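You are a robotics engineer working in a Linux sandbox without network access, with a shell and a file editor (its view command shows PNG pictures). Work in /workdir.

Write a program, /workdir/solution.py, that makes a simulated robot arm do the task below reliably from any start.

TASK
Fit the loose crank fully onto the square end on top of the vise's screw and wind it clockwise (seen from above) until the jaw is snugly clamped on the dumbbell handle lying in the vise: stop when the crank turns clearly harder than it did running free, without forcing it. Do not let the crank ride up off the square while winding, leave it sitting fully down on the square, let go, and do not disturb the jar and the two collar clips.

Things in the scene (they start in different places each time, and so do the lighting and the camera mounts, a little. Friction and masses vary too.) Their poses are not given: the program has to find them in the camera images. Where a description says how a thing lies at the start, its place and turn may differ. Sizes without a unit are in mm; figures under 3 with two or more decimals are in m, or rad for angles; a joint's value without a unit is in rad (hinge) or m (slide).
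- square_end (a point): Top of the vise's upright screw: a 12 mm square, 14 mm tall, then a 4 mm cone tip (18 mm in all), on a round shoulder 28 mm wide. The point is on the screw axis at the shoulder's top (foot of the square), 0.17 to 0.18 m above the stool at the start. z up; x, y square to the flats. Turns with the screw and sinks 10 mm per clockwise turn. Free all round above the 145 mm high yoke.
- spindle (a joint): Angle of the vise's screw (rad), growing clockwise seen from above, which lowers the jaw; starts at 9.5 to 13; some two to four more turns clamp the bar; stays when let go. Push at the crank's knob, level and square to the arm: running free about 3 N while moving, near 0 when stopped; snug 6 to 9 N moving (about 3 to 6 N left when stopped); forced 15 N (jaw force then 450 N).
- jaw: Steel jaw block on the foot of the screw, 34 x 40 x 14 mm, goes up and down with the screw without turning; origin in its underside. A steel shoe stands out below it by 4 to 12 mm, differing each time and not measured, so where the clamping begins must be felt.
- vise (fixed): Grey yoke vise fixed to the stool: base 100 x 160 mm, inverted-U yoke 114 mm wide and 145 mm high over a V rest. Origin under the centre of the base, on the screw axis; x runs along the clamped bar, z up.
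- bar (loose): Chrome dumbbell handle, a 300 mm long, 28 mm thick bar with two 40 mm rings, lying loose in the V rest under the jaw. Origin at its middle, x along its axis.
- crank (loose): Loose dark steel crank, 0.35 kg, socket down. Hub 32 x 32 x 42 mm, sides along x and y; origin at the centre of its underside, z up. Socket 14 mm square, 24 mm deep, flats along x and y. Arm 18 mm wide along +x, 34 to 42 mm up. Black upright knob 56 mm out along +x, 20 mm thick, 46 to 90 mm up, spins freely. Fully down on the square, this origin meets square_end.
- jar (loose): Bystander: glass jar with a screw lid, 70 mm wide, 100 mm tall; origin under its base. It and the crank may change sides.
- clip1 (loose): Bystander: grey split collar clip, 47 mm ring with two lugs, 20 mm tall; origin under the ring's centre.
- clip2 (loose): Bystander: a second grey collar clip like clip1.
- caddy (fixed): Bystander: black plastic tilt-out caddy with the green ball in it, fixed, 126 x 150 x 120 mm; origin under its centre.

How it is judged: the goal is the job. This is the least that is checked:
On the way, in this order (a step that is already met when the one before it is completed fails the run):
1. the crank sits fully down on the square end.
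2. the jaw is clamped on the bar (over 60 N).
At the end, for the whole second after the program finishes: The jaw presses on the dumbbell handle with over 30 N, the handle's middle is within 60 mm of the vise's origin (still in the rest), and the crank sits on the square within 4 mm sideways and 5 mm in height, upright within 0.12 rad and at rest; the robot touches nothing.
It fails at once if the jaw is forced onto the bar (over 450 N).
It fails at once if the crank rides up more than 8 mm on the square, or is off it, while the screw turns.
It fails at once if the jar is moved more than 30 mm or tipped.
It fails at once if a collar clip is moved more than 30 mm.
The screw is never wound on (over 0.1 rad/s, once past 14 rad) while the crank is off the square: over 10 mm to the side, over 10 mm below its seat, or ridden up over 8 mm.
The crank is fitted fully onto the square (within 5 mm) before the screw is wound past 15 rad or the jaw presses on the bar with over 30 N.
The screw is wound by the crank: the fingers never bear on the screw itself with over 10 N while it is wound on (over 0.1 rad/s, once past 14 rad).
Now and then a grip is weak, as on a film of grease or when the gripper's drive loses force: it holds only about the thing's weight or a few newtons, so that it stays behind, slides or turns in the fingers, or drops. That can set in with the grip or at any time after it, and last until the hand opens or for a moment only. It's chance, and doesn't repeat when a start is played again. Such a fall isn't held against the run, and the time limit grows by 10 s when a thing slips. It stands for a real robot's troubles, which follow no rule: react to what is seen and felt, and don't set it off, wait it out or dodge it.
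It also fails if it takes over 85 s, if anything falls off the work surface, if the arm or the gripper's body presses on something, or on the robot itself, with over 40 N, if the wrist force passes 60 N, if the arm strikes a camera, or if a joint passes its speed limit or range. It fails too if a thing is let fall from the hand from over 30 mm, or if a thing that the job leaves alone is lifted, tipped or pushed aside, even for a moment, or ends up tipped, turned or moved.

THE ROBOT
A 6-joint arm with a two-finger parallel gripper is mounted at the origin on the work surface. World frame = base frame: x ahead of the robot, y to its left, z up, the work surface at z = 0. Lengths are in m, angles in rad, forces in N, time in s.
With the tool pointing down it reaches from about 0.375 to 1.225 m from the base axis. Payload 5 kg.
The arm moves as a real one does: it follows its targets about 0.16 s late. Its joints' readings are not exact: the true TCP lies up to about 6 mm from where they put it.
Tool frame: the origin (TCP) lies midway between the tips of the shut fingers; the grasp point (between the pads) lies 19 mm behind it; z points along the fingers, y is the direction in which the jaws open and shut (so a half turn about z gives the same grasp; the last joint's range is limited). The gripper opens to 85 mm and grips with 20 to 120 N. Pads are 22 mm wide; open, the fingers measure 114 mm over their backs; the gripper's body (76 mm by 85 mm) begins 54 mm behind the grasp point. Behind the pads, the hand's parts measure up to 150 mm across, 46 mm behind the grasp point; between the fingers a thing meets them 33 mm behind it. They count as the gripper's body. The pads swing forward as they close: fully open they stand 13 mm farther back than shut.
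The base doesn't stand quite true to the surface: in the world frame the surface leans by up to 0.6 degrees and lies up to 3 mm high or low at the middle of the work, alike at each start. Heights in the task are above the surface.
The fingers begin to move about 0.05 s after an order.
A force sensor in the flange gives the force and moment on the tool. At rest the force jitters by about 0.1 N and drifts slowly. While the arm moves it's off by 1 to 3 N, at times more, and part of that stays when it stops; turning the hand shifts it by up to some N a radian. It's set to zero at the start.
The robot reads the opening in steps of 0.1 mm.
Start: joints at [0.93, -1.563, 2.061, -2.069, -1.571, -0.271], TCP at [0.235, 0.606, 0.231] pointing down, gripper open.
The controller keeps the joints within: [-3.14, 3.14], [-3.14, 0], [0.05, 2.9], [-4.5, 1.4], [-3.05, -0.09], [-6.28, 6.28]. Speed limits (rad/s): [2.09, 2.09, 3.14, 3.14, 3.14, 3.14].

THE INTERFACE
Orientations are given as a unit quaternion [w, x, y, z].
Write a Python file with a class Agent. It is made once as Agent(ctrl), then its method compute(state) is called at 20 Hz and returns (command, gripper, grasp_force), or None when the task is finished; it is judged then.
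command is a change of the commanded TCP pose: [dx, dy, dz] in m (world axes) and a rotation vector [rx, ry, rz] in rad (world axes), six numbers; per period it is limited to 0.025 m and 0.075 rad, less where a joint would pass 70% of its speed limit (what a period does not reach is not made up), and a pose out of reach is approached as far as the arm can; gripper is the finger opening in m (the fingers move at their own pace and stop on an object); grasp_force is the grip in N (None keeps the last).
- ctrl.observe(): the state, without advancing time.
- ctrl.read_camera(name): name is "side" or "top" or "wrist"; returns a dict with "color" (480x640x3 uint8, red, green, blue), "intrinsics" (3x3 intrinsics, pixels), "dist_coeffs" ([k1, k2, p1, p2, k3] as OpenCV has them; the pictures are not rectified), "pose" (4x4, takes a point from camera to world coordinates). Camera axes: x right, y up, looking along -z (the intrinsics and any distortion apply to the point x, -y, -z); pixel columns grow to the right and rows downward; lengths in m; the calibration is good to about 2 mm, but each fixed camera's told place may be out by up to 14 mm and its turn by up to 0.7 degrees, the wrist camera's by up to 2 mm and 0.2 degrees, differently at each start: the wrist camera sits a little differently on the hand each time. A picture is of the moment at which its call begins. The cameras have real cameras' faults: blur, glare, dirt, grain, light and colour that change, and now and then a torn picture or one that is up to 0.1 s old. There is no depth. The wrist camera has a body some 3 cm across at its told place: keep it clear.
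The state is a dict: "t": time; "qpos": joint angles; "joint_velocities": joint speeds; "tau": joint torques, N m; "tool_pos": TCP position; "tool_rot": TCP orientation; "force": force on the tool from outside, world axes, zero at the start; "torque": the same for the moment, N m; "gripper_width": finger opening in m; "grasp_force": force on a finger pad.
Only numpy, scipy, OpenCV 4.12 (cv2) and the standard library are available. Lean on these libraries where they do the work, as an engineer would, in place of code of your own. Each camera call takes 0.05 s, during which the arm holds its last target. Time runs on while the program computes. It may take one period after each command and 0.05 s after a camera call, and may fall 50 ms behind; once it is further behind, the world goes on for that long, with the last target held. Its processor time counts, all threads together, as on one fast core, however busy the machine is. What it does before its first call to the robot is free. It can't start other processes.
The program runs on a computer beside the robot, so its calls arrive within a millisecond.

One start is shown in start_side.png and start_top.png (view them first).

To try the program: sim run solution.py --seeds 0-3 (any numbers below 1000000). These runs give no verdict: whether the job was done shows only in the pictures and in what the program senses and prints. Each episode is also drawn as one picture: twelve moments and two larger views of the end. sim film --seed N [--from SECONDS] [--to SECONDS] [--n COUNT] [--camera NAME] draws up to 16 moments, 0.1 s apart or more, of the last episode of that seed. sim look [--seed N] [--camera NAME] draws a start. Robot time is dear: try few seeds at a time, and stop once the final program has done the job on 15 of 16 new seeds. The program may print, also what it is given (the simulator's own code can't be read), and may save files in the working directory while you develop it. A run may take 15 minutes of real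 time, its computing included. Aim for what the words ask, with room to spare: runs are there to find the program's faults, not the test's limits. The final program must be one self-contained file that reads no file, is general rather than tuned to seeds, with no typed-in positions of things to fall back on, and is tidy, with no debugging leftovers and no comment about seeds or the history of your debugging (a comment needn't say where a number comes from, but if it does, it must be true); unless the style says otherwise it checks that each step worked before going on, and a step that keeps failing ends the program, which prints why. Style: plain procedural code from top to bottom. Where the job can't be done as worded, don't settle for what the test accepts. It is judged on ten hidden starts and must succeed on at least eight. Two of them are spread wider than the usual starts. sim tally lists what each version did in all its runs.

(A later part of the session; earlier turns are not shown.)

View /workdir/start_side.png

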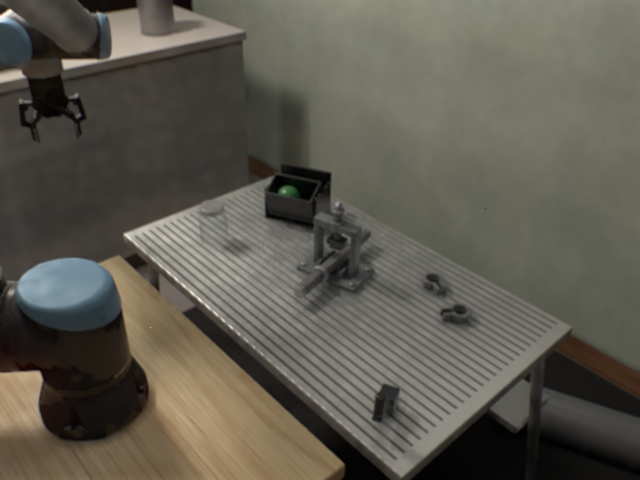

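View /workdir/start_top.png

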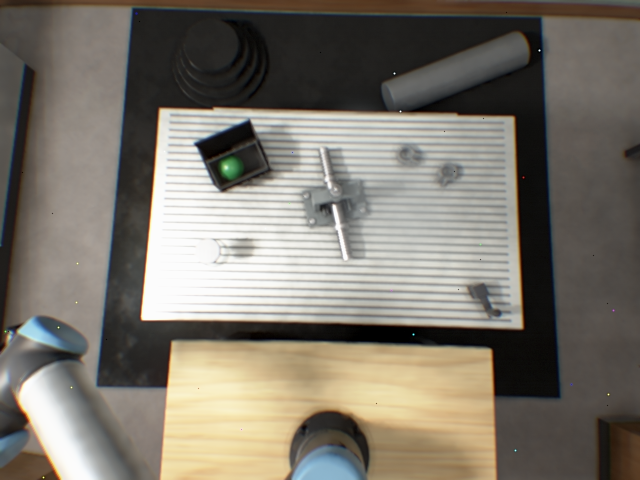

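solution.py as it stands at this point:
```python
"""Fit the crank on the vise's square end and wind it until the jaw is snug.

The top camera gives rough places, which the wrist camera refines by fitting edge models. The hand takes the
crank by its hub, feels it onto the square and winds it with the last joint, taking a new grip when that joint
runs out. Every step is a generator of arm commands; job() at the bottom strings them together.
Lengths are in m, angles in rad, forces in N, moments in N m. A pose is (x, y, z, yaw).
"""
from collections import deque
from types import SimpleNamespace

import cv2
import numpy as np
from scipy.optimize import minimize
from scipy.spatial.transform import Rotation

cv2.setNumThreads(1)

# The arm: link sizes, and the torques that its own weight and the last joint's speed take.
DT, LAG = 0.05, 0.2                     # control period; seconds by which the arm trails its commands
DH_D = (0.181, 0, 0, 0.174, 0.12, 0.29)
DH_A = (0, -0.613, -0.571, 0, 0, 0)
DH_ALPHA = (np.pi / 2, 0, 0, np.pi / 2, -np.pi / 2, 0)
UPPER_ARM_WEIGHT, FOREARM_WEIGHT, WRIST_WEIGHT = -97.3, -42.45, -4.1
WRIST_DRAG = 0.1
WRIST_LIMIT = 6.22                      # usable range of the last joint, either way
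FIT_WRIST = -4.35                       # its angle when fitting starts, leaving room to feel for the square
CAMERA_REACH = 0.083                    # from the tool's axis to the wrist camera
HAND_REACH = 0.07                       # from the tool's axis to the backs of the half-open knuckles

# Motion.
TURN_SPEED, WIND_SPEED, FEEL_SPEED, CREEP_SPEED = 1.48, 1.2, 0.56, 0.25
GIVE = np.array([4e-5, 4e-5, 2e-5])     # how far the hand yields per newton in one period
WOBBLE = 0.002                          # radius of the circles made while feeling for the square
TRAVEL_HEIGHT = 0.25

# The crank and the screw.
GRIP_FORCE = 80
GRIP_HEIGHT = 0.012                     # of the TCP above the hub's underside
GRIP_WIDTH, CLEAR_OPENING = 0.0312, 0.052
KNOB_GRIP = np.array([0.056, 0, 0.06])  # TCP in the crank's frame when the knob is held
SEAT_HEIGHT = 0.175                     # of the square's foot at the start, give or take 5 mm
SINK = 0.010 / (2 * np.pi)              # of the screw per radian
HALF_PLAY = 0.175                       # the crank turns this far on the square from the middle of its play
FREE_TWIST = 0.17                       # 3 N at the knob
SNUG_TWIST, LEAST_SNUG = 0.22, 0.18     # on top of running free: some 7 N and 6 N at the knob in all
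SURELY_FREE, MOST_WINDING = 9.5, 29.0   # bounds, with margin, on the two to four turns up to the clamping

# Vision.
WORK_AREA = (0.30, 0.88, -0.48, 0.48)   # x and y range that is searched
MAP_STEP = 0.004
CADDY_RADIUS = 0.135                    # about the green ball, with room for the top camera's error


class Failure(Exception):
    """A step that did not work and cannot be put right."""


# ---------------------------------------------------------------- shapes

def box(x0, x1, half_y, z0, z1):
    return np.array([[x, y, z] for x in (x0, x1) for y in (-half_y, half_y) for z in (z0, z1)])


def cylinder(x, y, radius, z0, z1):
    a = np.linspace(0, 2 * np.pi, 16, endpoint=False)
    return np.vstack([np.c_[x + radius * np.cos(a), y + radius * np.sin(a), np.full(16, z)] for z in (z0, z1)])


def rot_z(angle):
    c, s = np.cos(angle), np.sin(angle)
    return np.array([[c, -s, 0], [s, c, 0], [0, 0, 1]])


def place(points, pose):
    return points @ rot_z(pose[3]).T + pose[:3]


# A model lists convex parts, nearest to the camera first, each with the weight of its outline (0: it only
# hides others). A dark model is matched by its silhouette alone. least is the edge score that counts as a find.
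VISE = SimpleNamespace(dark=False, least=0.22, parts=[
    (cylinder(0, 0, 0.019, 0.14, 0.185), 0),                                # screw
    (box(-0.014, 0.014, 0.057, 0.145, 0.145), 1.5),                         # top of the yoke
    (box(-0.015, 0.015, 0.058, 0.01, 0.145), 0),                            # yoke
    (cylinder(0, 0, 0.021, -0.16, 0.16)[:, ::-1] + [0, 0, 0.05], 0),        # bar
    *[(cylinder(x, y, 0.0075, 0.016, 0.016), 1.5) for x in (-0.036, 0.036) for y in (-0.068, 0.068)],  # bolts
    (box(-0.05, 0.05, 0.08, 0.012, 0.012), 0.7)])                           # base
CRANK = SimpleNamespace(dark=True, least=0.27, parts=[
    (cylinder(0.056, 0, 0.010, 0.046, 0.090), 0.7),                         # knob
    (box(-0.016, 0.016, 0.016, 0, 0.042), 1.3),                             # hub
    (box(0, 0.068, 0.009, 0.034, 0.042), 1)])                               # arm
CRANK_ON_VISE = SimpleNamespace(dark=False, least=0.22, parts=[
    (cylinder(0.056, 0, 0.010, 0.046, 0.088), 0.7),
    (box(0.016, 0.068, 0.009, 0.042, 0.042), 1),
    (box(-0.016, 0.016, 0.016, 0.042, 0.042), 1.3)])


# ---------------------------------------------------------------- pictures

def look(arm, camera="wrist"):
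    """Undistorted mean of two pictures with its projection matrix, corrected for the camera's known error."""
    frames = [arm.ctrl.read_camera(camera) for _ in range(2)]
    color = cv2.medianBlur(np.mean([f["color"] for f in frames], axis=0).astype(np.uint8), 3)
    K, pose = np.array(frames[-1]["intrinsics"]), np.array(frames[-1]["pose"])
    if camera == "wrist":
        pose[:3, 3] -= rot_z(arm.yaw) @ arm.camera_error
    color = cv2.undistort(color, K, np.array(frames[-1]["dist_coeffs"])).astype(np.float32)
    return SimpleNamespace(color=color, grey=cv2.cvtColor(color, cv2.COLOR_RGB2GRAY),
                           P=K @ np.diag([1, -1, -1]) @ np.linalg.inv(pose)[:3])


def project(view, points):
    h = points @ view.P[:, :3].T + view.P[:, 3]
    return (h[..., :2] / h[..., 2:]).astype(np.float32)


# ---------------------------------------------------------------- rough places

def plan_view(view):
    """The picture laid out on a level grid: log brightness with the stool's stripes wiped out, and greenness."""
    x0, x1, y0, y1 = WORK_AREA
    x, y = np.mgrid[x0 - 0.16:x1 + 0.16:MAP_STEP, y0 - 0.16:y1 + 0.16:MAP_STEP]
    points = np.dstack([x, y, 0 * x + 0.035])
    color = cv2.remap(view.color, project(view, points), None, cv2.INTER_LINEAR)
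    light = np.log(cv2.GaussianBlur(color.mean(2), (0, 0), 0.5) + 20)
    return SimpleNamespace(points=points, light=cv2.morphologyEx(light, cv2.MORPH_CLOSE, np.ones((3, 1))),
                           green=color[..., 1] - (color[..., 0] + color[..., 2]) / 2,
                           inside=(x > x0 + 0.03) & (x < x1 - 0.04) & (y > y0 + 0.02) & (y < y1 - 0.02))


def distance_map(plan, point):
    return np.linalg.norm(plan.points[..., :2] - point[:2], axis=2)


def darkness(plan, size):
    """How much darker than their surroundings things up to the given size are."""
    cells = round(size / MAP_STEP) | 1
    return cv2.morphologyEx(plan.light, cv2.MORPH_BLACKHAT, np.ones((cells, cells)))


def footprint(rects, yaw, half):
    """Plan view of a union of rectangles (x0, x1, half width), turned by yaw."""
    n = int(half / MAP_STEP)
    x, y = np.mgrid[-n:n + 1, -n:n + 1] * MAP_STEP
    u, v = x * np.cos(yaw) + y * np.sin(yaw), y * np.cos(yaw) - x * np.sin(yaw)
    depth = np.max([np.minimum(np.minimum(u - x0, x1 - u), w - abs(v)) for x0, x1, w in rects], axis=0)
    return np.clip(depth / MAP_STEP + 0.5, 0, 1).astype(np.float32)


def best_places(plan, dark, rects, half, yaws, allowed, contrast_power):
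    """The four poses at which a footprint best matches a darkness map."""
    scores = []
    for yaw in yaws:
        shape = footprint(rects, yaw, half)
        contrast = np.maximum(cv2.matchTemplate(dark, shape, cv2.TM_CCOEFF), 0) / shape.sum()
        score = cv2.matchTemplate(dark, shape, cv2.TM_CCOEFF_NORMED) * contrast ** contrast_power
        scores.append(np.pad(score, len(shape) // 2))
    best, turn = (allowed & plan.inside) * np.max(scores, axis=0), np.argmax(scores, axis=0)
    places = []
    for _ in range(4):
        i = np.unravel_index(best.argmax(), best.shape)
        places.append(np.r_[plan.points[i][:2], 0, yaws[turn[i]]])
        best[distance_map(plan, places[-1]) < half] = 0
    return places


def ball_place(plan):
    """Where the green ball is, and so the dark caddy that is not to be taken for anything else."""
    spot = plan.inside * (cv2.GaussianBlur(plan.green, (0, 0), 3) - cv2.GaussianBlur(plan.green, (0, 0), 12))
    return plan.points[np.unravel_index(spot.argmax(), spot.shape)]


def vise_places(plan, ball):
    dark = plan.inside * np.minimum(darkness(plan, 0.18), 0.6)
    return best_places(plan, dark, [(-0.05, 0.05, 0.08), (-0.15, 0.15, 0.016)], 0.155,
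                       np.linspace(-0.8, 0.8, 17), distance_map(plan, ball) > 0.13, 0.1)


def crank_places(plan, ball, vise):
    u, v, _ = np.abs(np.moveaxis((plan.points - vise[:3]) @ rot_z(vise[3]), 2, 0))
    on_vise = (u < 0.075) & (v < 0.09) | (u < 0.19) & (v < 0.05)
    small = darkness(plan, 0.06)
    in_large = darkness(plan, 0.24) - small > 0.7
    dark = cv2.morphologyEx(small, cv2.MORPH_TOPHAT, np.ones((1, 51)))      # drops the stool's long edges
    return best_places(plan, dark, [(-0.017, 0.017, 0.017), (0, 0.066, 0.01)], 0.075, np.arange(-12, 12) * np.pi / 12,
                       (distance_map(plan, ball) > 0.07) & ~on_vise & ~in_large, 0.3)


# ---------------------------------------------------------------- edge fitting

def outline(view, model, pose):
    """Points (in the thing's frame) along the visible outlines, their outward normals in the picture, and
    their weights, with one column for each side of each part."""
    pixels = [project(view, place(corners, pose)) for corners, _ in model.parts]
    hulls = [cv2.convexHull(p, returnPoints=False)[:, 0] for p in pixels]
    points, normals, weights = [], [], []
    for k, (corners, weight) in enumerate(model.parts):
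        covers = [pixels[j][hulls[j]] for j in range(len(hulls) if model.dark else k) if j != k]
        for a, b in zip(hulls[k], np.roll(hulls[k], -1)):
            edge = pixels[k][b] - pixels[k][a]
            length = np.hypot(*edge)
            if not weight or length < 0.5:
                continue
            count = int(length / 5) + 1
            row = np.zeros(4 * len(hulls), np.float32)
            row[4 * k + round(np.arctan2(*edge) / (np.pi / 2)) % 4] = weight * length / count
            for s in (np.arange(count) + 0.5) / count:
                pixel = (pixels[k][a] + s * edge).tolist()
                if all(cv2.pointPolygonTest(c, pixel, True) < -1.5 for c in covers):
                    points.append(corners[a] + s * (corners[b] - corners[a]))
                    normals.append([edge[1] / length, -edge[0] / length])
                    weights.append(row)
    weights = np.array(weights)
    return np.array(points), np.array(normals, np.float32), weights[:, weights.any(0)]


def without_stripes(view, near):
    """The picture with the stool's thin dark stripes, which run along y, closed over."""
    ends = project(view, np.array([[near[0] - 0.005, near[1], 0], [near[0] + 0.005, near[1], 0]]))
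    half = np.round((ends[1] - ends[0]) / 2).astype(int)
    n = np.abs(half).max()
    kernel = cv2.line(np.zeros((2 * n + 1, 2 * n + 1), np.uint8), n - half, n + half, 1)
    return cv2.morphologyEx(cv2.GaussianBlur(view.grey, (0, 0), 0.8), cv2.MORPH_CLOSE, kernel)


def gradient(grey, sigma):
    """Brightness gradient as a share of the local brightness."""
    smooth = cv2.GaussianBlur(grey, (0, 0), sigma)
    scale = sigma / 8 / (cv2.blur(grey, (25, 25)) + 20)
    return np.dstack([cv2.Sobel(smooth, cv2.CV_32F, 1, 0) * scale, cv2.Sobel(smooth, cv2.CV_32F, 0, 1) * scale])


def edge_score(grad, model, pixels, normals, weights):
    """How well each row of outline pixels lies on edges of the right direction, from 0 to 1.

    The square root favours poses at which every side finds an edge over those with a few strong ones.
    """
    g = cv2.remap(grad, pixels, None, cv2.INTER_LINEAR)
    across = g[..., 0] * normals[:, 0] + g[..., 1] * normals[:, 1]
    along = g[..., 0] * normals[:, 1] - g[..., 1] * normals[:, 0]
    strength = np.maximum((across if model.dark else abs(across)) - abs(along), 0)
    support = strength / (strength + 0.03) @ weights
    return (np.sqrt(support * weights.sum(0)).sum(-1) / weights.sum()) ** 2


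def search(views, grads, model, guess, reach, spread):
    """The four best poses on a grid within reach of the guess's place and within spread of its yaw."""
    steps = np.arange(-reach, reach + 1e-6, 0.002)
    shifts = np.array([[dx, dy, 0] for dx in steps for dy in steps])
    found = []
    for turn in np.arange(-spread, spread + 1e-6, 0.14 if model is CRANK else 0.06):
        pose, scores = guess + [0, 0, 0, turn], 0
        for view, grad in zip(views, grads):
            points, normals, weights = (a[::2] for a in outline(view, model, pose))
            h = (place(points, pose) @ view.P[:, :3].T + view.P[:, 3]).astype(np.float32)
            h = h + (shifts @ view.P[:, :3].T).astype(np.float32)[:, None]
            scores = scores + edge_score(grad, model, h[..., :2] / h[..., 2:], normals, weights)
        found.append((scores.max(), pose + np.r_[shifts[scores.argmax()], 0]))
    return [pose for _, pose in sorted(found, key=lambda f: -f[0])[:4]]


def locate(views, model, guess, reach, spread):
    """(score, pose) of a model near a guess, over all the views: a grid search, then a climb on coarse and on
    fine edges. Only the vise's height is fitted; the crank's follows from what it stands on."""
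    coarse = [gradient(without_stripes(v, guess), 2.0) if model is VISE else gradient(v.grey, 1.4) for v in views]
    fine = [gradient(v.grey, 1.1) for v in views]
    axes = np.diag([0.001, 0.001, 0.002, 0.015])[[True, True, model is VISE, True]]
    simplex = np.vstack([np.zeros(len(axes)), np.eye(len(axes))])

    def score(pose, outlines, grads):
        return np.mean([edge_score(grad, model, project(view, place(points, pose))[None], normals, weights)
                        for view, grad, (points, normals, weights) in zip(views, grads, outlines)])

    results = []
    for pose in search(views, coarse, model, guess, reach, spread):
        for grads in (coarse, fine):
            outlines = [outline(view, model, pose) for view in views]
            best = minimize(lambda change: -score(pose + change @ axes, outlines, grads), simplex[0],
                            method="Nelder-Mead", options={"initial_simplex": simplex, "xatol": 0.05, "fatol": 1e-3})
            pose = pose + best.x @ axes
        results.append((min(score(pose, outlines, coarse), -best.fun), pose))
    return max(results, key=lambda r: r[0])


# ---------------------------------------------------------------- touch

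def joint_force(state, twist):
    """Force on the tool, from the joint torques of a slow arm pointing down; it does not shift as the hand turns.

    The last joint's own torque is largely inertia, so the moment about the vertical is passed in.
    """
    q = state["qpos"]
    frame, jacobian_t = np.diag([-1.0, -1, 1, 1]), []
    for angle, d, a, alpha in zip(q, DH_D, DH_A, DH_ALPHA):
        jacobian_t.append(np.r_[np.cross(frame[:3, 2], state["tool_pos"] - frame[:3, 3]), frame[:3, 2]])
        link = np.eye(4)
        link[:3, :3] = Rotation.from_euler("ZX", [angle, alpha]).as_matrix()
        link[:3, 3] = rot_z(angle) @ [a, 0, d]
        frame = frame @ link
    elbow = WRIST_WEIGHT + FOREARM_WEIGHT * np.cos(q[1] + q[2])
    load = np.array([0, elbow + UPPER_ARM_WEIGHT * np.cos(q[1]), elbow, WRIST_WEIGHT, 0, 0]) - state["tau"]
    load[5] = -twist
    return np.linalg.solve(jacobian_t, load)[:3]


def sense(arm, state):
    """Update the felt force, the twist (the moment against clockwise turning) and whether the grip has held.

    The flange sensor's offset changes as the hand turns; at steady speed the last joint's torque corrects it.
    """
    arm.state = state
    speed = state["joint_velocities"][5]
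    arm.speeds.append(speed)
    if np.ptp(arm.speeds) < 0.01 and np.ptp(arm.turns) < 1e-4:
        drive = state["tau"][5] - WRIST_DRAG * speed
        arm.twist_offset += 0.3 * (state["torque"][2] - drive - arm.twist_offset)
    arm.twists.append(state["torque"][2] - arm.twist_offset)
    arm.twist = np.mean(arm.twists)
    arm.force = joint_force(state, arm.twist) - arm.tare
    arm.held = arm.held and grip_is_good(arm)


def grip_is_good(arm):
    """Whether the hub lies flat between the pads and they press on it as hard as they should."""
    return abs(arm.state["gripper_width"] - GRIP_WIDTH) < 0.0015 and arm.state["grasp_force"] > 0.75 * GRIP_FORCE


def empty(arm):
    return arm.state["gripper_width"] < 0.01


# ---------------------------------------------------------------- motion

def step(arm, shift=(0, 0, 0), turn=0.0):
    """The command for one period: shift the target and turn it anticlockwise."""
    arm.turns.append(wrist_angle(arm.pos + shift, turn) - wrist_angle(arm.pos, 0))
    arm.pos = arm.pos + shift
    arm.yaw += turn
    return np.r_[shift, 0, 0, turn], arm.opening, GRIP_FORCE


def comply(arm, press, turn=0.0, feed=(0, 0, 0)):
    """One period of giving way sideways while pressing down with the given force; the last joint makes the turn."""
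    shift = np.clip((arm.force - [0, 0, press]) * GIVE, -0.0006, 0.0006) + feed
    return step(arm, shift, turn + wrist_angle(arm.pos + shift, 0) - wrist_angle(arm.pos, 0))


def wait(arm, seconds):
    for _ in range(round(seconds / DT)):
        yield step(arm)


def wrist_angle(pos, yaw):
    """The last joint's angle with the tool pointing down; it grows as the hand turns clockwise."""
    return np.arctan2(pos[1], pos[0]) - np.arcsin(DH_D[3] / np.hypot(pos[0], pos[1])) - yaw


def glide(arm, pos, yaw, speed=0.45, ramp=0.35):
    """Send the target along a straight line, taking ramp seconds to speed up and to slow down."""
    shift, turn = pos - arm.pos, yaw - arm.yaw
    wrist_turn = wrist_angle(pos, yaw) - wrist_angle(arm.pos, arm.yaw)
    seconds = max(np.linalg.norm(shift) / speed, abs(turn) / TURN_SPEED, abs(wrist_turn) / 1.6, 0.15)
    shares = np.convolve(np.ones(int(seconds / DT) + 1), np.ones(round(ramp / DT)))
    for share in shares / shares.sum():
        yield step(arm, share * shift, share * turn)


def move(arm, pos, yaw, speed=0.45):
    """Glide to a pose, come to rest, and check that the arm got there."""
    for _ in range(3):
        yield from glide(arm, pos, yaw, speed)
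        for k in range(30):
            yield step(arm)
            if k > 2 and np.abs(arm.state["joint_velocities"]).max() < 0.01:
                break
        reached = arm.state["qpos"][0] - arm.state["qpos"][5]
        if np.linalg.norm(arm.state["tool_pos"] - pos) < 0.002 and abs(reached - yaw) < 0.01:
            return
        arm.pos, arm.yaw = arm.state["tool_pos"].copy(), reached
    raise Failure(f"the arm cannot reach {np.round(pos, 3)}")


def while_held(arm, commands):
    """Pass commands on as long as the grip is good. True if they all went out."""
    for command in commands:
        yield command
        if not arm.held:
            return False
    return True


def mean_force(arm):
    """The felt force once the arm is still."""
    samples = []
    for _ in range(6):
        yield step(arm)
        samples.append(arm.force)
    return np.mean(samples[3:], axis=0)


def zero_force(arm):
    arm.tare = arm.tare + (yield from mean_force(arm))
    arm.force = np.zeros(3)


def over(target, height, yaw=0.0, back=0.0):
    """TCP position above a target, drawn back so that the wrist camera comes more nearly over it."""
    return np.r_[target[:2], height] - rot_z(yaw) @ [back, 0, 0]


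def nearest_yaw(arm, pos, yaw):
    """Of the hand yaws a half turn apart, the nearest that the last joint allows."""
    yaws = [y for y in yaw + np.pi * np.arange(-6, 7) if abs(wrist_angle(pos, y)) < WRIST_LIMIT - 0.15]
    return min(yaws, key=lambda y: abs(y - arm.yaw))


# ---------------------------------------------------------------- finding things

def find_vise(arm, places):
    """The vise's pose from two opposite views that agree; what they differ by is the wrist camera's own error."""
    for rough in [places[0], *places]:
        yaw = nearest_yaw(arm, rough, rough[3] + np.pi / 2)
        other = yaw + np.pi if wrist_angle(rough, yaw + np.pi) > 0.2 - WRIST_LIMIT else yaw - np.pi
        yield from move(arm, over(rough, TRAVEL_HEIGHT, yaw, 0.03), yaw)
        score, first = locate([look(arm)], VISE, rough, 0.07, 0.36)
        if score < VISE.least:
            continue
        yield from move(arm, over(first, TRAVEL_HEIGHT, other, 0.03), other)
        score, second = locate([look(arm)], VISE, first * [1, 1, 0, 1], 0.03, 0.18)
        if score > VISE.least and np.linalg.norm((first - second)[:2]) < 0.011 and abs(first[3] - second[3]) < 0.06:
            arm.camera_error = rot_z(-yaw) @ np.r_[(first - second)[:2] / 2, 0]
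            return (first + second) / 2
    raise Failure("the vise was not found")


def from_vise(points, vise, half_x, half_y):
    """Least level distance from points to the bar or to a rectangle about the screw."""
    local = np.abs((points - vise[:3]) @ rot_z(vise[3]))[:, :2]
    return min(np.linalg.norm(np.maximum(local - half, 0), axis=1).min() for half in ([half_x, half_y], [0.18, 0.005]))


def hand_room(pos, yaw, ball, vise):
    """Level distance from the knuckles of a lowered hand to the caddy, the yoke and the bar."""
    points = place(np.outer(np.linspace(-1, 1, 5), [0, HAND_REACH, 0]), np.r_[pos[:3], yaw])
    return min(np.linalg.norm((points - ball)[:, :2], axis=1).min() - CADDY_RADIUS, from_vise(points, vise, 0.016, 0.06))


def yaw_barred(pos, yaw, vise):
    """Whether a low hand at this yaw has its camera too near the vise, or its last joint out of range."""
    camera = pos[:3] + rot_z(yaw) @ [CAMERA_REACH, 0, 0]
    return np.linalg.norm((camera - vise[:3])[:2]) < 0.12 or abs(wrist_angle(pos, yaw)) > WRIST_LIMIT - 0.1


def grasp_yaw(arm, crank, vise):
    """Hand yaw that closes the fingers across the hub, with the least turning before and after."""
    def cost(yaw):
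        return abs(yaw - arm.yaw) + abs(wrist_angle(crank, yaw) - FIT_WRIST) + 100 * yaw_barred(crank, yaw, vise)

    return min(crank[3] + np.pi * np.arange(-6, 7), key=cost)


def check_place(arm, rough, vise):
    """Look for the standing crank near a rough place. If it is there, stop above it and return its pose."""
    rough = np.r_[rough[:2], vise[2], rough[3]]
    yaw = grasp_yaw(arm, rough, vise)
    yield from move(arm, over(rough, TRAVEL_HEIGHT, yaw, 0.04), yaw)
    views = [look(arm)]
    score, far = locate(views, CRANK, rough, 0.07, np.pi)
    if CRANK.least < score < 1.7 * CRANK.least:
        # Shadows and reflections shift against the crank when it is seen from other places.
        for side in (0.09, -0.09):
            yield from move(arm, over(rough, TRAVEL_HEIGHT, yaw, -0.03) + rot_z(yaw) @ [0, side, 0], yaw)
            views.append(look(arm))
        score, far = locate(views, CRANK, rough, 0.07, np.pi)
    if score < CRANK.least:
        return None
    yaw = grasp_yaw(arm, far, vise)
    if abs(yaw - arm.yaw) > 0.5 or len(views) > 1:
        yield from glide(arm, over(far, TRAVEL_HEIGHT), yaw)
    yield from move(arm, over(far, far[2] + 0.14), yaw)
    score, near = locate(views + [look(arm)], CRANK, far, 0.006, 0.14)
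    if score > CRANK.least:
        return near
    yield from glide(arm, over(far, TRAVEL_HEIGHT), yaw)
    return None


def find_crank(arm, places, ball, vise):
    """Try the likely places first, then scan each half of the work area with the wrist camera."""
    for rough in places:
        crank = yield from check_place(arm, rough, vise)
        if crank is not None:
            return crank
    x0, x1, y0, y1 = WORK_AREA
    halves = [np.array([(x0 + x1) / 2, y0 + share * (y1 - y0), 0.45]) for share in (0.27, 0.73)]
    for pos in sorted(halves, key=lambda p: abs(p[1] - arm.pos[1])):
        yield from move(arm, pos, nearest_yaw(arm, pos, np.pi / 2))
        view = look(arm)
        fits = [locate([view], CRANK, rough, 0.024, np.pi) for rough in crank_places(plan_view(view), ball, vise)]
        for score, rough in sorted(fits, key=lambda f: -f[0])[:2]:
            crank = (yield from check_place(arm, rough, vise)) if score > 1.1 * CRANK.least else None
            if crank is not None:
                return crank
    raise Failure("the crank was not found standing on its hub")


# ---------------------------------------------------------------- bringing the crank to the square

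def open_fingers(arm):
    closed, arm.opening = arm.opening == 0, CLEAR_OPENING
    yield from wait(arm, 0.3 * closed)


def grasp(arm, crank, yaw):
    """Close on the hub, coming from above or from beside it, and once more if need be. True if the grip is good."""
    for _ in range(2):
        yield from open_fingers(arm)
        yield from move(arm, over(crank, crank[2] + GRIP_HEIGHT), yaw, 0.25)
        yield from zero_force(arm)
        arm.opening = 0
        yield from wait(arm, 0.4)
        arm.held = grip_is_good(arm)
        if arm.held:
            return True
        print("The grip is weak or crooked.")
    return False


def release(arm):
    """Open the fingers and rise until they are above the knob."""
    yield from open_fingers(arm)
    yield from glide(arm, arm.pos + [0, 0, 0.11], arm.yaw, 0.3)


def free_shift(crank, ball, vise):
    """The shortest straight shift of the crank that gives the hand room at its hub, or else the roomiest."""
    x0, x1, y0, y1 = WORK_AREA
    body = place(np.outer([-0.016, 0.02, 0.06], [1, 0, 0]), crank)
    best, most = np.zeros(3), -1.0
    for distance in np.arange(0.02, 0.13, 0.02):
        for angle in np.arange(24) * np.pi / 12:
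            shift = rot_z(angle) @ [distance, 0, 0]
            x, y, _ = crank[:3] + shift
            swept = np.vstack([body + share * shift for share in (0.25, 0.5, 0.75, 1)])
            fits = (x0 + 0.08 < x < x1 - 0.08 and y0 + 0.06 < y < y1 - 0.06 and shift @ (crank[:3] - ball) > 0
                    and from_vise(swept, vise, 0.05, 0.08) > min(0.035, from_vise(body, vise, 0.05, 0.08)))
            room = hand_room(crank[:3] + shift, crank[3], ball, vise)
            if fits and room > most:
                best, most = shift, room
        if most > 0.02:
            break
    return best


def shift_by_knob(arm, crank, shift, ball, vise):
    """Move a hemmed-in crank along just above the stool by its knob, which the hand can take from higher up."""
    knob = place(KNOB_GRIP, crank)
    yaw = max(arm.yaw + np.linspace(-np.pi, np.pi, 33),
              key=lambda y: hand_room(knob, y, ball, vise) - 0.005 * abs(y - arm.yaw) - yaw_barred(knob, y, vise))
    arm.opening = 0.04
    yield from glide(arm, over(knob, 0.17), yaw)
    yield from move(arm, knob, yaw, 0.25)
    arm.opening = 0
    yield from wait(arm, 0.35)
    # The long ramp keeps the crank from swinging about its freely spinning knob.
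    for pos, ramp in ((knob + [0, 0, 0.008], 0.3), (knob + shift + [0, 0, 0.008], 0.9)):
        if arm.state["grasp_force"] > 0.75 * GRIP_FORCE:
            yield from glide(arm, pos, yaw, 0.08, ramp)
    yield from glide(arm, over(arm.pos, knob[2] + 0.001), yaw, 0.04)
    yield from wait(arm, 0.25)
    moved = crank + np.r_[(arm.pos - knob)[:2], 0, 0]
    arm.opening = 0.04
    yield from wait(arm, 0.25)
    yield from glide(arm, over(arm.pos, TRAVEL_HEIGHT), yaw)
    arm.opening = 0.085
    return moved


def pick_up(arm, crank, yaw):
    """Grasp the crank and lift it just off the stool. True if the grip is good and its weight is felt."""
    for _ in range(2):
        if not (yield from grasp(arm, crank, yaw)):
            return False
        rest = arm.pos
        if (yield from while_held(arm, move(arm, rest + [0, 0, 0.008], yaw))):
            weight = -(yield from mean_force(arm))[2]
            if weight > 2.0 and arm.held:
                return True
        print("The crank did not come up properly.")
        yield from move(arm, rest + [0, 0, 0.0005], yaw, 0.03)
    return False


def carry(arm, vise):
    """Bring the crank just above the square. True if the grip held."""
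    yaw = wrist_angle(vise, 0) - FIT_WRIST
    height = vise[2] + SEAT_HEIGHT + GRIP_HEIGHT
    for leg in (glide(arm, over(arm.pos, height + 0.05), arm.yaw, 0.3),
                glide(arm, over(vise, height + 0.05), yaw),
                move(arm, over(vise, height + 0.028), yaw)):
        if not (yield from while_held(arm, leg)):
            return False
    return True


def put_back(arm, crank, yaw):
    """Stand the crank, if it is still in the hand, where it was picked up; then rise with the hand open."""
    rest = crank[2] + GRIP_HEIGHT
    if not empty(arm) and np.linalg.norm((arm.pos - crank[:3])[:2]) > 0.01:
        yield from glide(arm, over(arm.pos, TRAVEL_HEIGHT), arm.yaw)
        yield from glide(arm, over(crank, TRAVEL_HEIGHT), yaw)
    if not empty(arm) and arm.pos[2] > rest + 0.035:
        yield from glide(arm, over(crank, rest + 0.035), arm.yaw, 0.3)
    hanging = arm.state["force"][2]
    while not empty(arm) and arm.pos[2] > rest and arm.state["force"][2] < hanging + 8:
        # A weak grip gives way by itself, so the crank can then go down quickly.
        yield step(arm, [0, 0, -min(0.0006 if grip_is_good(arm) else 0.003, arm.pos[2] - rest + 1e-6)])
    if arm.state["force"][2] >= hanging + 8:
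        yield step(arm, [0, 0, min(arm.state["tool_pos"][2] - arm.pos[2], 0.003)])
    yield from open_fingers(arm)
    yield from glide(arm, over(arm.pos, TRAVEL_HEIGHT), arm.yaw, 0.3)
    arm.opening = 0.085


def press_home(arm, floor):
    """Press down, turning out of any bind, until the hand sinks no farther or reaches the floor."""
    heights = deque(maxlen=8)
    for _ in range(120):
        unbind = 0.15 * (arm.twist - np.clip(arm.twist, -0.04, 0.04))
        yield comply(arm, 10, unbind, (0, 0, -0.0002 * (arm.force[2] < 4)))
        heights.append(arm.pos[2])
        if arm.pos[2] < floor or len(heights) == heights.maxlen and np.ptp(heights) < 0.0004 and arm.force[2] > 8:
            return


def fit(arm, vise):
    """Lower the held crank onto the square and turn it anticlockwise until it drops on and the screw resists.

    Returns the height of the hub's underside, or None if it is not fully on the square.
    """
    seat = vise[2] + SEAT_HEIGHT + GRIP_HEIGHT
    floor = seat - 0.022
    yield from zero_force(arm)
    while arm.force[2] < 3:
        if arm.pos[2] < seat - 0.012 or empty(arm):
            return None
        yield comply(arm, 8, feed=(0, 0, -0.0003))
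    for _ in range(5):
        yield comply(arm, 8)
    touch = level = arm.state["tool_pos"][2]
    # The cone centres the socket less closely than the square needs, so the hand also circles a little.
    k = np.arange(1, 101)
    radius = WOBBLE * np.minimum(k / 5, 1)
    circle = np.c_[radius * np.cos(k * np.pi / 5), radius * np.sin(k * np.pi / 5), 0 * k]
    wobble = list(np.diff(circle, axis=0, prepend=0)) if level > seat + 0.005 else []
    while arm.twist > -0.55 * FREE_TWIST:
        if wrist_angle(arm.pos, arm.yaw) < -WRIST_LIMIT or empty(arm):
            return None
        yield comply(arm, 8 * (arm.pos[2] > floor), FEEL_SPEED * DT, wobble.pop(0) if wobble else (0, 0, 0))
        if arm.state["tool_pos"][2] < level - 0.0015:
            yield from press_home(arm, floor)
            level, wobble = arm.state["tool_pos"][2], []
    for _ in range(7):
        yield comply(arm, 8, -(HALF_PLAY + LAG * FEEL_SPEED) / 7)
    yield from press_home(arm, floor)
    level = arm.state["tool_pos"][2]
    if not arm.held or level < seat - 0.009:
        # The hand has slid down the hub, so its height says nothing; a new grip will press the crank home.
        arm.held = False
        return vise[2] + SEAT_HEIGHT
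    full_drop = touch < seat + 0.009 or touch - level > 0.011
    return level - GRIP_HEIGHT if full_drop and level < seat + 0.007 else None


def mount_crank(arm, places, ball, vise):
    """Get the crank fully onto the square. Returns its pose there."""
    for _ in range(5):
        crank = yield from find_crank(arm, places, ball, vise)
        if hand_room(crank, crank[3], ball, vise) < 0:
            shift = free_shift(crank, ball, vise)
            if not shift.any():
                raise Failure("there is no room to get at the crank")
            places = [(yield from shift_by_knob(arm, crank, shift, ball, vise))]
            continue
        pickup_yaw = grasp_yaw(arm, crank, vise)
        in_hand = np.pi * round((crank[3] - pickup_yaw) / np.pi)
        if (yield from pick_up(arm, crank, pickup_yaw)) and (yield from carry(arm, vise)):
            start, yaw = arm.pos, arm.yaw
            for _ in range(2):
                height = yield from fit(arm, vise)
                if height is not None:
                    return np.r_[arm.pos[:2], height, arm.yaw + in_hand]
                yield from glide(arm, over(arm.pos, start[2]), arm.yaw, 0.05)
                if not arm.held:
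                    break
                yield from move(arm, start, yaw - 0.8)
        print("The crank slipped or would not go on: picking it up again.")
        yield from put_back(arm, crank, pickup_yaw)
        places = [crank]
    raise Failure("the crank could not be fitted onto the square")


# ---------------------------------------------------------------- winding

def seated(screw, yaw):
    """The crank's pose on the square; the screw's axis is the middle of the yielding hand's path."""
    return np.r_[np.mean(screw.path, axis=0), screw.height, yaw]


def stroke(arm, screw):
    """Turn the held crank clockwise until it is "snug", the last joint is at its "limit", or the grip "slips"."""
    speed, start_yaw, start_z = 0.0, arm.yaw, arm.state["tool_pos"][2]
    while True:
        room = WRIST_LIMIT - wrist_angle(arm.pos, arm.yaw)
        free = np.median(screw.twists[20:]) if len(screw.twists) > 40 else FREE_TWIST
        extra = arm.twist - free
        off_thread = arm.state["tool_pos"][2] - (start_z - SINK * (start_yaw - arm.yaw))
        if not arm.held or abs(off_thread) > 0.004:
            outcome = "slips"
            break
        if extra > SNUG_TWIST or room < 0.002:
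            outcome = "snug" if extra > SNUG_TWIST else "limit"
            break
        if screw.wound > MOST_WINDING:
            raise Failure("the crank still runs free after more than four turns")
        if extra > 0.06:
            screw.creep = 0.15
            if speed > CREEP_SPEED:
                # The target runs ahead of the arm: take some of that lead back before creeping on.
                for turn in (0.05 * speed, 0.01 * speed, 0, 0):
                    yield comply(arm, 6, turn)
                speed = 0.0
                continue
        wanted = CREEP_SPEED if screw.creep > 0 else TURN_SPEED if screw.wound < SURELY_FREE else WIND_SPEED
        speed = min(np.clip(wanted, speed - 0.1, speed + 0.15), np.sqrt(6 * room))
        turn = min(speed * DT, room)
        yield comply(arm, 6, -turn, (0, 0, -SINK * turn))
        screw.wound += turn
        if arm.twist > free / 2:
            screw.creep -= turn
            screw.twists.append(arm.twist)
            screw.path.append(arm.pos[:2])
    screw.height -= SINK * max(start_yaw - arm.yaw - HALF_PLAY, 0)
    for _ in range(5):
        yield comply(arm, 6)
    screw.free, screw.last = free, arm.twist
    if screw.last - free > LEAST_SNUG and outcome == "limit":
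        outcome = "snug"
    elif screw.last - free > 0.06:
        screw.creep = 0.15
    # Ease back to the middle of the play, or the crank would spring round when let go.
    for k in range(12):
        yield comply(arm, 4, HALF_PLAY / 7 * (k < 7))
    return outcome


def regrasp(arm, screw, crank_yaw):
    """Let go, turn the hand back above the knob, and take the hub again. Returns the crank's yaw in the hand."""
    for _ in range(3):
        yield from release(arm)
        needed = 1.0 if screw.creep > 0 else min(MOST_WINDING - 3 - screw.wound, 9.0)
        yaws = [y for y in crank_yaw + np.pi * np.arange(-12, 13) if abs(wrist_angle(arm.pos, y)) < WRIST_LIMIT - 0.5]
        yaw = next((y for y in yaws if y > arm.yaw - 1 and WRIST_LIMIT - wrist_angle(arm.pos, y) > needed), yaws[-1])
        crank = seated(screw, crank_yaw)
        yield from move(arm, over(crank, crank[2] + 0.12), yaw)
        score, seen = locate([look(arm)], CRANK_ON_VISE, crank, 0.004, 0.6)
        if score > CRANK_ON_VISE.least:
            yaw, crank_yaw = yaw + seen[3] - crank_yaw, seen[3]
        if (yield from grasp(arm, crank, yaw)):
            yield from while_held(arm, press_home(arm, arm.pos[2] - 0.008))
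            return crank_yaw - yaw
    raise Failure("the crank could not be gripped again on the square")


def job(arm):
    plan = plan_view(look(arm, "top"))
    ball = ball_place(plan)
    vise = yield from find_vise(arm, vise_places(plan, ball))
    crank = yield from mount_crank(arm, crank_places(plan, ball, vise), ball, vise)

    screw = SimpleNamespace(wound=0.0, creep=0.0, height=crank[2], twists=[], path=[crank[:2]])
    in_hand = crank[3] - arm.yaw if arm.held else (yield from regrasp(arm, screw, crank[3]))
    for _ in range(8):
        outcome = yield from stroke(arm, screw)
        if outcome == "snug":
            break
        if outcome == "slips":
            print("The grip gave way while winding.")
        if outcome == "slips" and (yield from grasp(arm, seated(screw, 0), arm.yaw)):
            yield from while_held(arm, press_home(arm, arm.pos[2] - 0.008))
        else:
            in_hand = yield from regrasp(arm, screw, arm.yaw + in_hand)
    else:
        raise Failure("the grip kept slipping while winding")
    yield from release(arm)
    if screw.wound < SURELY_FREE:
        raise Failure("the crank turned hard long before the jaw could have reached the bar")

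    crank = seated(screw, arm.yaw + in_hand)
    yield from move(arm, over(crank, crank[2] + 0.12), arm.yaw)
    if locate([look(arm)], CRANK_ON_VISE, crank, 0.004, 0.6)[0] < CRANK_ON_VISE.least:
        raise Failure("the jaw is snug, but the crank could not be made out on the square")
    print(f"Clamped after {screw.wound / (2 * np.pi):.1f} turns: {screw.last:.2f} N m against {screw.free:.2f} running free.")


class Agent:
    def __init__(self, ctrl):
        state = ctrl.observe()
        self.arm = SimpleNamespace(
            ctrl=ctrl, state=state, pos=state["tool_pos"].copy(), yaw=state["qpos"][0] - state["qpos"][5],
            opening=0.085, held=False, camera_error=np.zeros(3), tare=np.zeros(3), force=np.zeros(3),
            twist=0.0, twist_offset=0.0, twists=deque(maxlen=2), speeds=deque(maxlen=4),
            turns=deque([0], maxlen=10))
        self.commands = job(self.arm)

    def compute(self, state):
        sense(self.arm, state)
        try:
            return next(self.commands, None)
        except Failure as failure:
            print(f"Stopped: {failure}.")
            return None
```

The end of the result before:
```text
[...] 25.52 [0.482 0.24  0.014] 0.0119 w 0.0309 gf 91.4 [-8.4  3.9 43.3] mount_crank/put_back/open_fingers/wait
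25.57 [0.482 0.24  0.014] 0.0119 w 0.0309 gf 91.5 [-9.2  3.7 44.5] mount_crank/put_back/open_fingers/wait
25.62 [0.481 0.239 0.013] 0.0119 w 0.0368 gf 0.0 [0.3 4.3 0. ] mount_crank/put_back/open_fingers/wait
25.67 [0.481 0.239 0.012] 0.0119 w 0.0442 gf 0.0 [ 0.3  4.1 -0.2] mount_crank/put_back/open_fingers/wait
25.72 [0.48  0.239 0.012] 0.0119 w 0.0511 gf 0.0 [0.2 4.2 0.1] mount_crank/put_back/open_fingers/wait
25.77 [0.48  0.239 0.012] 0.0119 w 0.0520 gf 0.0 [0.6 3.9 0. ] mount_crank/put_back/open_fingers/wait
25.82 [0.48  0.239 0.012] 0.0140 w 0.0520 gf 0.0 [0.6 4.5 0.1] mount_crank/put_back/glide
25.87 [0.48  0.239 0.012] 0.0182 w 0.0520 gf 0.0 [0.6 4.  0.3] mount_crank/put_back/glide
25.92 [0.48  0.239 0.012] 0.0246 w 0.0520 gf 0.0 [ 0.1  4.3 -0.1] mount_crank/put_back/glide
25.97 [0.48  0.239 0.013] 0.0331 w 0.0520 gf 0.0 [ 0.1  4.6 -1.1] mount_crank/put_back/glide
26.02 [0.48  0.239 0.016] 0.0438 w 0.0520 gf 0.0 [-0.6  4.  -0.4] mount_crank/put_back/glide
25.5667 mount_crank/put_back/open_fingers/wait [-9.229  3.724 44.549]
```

```bash
cd /workdir; python3 - <<'E'
s=open('solution.py').read()
def R(a,b,n=1):
    global s
    assert s.count(a)==1,a
    s=s.replace(a,b)
a=s.index("    hanging = arm.state");b=s.index("    yield from glide(arm, over(arm.pos, TRAVEL_HEIGHT), arm.yaw, 0.3)")
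s=s[:a]+"    yield from set_down(arm, rest)\n"+s[b:]
R('''def open_fingers(arm):
    closed, arm.opening = arm.opening == 0, CLEAR_OPENING
    yield from wait(arm, 0.3 * closed)
''','''def open_fingers(arm, opening=CLEAR_OPENING):
    closed, arm.opening = arm.opening == 0, opening
    yield from wait(arm, 0.3 * closed)


def set_down(arm, rest, opening=CLEAR_OPENING):
    """Sink slowly to the height the crank was taken at and let go; sooner if it has slid down and touches first."""
    hanging = arm.state["force"][2]
    while not empty(arm) and arm.pos[2] > rest:
        if arm.state["force"][2] > hanging + 8:
            yield step(arm, [0, 0, 0.002])
            break
        yield step(arm, [0, 0, -0.0006])
    yield from open_fingers(arm, opening)
''')
R("        yield from move(arm, rest + [0, 0, 0.0005], yaw, 0.03)\n","        yield from set_down(arm, rest[2])\n")
R('''    yield from glide(arm, over(arm.pos, knob[2] + 0.001), yaw, 0.04)
    yield from wait(arm, 0.25)
    moved = crank + np.r_[(arm.pos - knob)[:2], 0, 0]
    arm.opening = 0.04
    yield from wait(arm, 0.25)
''','''    yield from set_down(arm, knob[2], KNOB_OPENING)
''')
R("    return moved\n","    return crank + np.r_[(arm.pos - knob)[:2], 0, 0]\n")
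R("    arm.opening = 0.04\n","    arm.opening = KNOB_OPENING\n")
R("GRIP_WIDTH, CLEAR_OPENING = 0.0312, 0.052\n","GRIP_WIDTH = 0.0312                     # opening read with the hub flat between the pads\nFULL_OPENING, CLEAR_OPENING, KNOB_OPENING = 0.085, 0.052, 0.04\n")
s=s.replace("arm.opening = 0.085","arm.opening = FULL_OPENING").replace("opening=0.085","opening=FULL_OPENING")
R("WRIST_LIMIT - 0.5]","WRIST_LIMIT - 0.65]")
R('''    return min(np.linalg.norm((points - ball)[:, :2], axis=1).min() - CADDY_RADIUS, from_vise(points, vise, 0.016, 0.06))''','''    from_caddy = np.linalg.norm((points - ball)[:, :2], axis=1).min() - CADDY_RADIUS
    return min(from_caddy, from_vise(points, vise, 0.016, 0.06))''')
R('''    print(f"Clamped after {screw.wound / (2 * np.pi):.1f} turns: {screw.last:.2f} N m against {screw.free:.2f} running free.")''','''    turns = screw.wound / (2 * np.pi)
    print(f"Clamped after {turns:.1f} turns: {screw.last:.2f} N m against {screw.free:.2f} running free.")''')
R('''        yaws = [y for y in crank_yaw + np.pi * np.arange(-12, 13) if abs(wrist_angle(arm.pos, y)) < WRIST_LIMIT - 0.65]
''','''        yaws = crank_yaw + np.pi * np.arange(-12, 13)
        yaws = yaws[abs(wrist_angle(arm.pos, yaws)) < WRIST_LIMIT - 0.65]
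''')
R('''turn the hand back above the knob, and take the hub again. Returns the crank's yaw in the hand."""''','''turn the hand back as far as the winding may still need, and take the hub again.

    Returns the crank's yaw in the hand.
    """''')
open('solution.py','w').write(s)
E
awk 'length>120' solution.py; sed -n 1,100p solution.py; sim run solution.py --seeds 200-207 | grep -v drawn
```

```text
"""Fit the crank on the vise's square end and wind it until the jaw is snug.

The top camera gives rough places, which the wrist camera refines by fitting edge models. The hand takes the
crank by its hub, feels it onto the square and winds it with the last joint, taking a new grip when that joint
runs out. Every step is a generator of arm commands; job() at the bottom strings them together.
Lengths are in m, angles in rad, forces in N, moments in N m. A pose is (x, y, z, yaw).
"""
from collections import deque
from types import SimpleNamespace

import cv2
import numpy as np
from scipy.optimize import minimize
from scipy.spatial.transform import Rotation

cv2.setNumThreads(1)

# The arm: link sizes, and the torques that its own weight and the last joint's speed take.
DT, LAG = 0.05, 0.2                     # control period; seconds by which the arm trails its commands
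DH_D = (0.181, 0, 0, 0.174, 0.12, 0.29)
DH_A = (0, -0.613, -0.571, 0, 0, 0)
DH_ALPHA = (np.pi / 2, 0, 0, np.pi / 2, -np.pi / 2, 0)
UPPER_ARM_WEIGHT, FOREARM_WEIGHT, WRIST_WEIGHT = -97.3, -42.45, -4.1
WRIST_DRAG = 0.1
WRIST_LIMIT = 6.22                      # usable range of the last joint, either way
FIT_WRIST = -4.35                       # its angle when fitting starts, leaving room to feel for the square
CAMERA_REACH = 0.083                    # from the tool's axis to the wrist camera
HAND_REACH = 0.07                       # from the tool's axis to the backs of the half-open knuckles

# Motion.
TURN_SPEED, WIND_SPEED, FEEL_SPEED, CREEP_SPEED = 1.48, 1.2, 0.56, 0.25
GIVE = np.array([4e-5, 4e-5, 2e-5])     # how far the hand yields per newton in one period
WOBBLE = 0.002                          # radius of the circles made while feeling for the square
TRAVEL_HEIGHT = 0.25

# The crank and the screw.
GRIP_FORCE = 80
GRIP_HEIGHT = 0.012                     # of the TCP above the hub's underside
GRIP_WIDTH = 0.0312                     # opening read with the hub flat between the pads
FULL_OPENING, CLEAR_OPENING, KNOB_OPENING = 0.085, 0.052, 0.04
KNOB_GRIP = np.array([0.056, 0, 0.06])  # TCP in the crank's frame when the knob is held
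SEAT_HEIGHT = 0.175                     # of the square's foot at the start, give or take 5 mm
SINK = 0.010 / (2 * np.pi)              # of the screw per radian
HALF_PLAY = 0.175                       # the crank turns this far on the square from the middle of its play
FREE_TWIST = 0.17                       # 3 N at the knob
SNUG_TWIST, LEAST_SNUG = 0.22, 0.18     # on top of running free: some 7 N and 6 N at the knob in all
SURELY_FREE, MOST_WINDING = 9.5, 29.0   # bounds, with margin, on the two to four turns up to the clamping

# Vision.
WORK_AREA = (0.30, 0.88, -0.48, 0.48)   # x and y range that is searched
MAP_STEP = 0.004
CADDY_RADIUS = 0.135                    # about the green ball, with room for the top camera's error


class Failure(Exception):
    """A step that did not work and cannot be put right."""


# ---------------------------------------------------------------- shapes

def box(x0, x1, half_y, z0, z1):
    return np.array([[x, y, z] for x in (x0, x1) for y in (-half_y, half_y) for z in (z0, z1)])


def cylinder(x, y, radius, z0, z1):
    a = np.linspace(0, 2 * np.pi, 16, endpoint=False)
    return np.vstack([np.c_[x + radius * np.cos(a), y + radius * np.sin(a), np.full(16, z)] for z in (z0, z1)])


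def rot_z(angle):
    c, s = np.cos(angle), np.sin(angle)
    return np.array([[c, -s, 0], [s, c, 0], [0, 0, 1]])


def place(points, pose):
    return points @ rot_z(pose[3]).T + pose[:3]


# A model lists convex parts, nearest to the camera first, each with the weight of its outline (0: it only
# hides others). A dark model is matched by its silhouette alone. least is the edge score that counts as a find.
VISE = SimpleNamespace(dark=False, least=0.22, parts=[
    (cylinder(0, 0, 0.019, 0.14, 0.185), 0),                                # screw
    (box(-0.014, 0.014, 0.057, 0.145, 0.145), 1.5),                         # top of the yoke
    (box(-0.015, 0.015, 0.058, 0.01, 0.145), 0),                            # yoke
    (cylinder(0, 0, 0.021, -0.16, 0.16)[:, ::-1] + [0, 0, 0.05], 0),        # bar
    *[(cylinder(x, y, 0.0075, 0.016, 0.016), 1.5) for x in (-0.036, 0.036) for y in (-0.068, 0.068)],  # bolts
    (box(-0.05, 0.05, 0.08, 0.012, 0.012), 0.7)])                           # base
CRANK = SimpleNamespace(dark=True, least=0.27, parts=[
    (cylinder(0.056, 0, 0.010, 0.046, 0.090), 0.7),                         # knob
    (box(-0.016, 0.016, 0.016, 0, 0.042), 1.3),                             # hub
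    (box(0, 0.068, 0.009, 0.034, 0.042), 1)])                               # arm
CRANK_ON_VISE = SimpleNamespace(dark=False, least=0.22, parts=[
    (cylinder(0.056, 0, 0.010, 0.046, 0.088), 0.7),
    (box(0.016, 0.068, 0.009, 0.042, 0.042), 1),
    (box(-0.016, 0.016, 0.016, 0.042, 0.042), 1.3)])


# ---------------------------------------------------------------- pictures

def look(arm, camera="wrist"):
seed 200: ran (70.06 s, 2.26 s of it while the program computed)
  peaks (forces smoothed over 0.04 s; joint_speed as a share of its limit): {'wrist_N': 14.25, 'joint_speed': 0.47}
  printed:
    The grip gave way while winding.
    Clamped after 2.9 turns: 0.40 N m against 0.16 running free.
seed 201: ran (61.38 s, 1.03 s of it while the program computed)
  peaks (forces smoothed over 0.04 s; joint_speed as a share of its limit): {'wrist_N': 16.44, 'joint_speed': 0.47}
  printed:
    Clamped after 2.6 turns: 0.41 N m against 0.16 running free.
seed 202: ran (62.52 s, 1.02 s of it while the program computed)
  peaks (forces smoothed over 0.04 s; joint_speed as a share of its limit): {'wrist_N': 15.79, 'joint_speed': 0.53}
  printed:
    The crank did not come up properly.
    Clamped after 2.8 turns: 0.40 N m against 0.16 running free.
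seed 203: ran (52.58 s, 1.03 s of it while the program computed)
  peaks (forces smoothed over 0.04 s; joint_speed as a share of its limit): {'wrist_N': 19.94, 'joint_speed': 0.49}
  printed:
    Clamped after 2.9 turns: 0.43 N m against 0.16 running free.
seed 204: ran (55.0 s, 0.85 s of it while the program computed)
  peaks (forces smoothed over 0.04 s; joint_speed as a share of its limit): {'wrist_N': 13.57, 'joint_speed': 0.5}
  printed:
    The grip gave way while winding.
    Clamped after 2.7 turns: 0.42 N m against 0.16 running free.
seed 205: ran (64.87 s, 2.07 s of it while the program computed)
  peaks (forces smoothed over 0.04 s; joint_speed as a share of its limit): {'wrist_N': 13.35, 'joint_speed': 0.51}
  printed:
    Clamped after 2.6 turns: 0.44 N m against 0.17 running free.
seed 206: ran (59.47 s, 0.97 s of it while the program computed)
  peaks (forces smoothed over 0.04 s; joint_speed as a share of its limit): {'wrist_N': 13.85, 'joint_speed': 0.47}
  printed:
    Clamped after 2.7 turns: 0.42 N m against 0.16 running free.
seed 207: ran (64.21 s, 1.71 s of it while the program computed)
  peaks (forces smoothed over 0.04 s; joint_speed as a share of its limit): {'wrist_N': 11.61, 'joint_speed': 0.51}
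  printed:
    The grip gave way while winding.
    Clamped after 3.2 turns: 0.41 N m against 0.16 running free.
8 run
```

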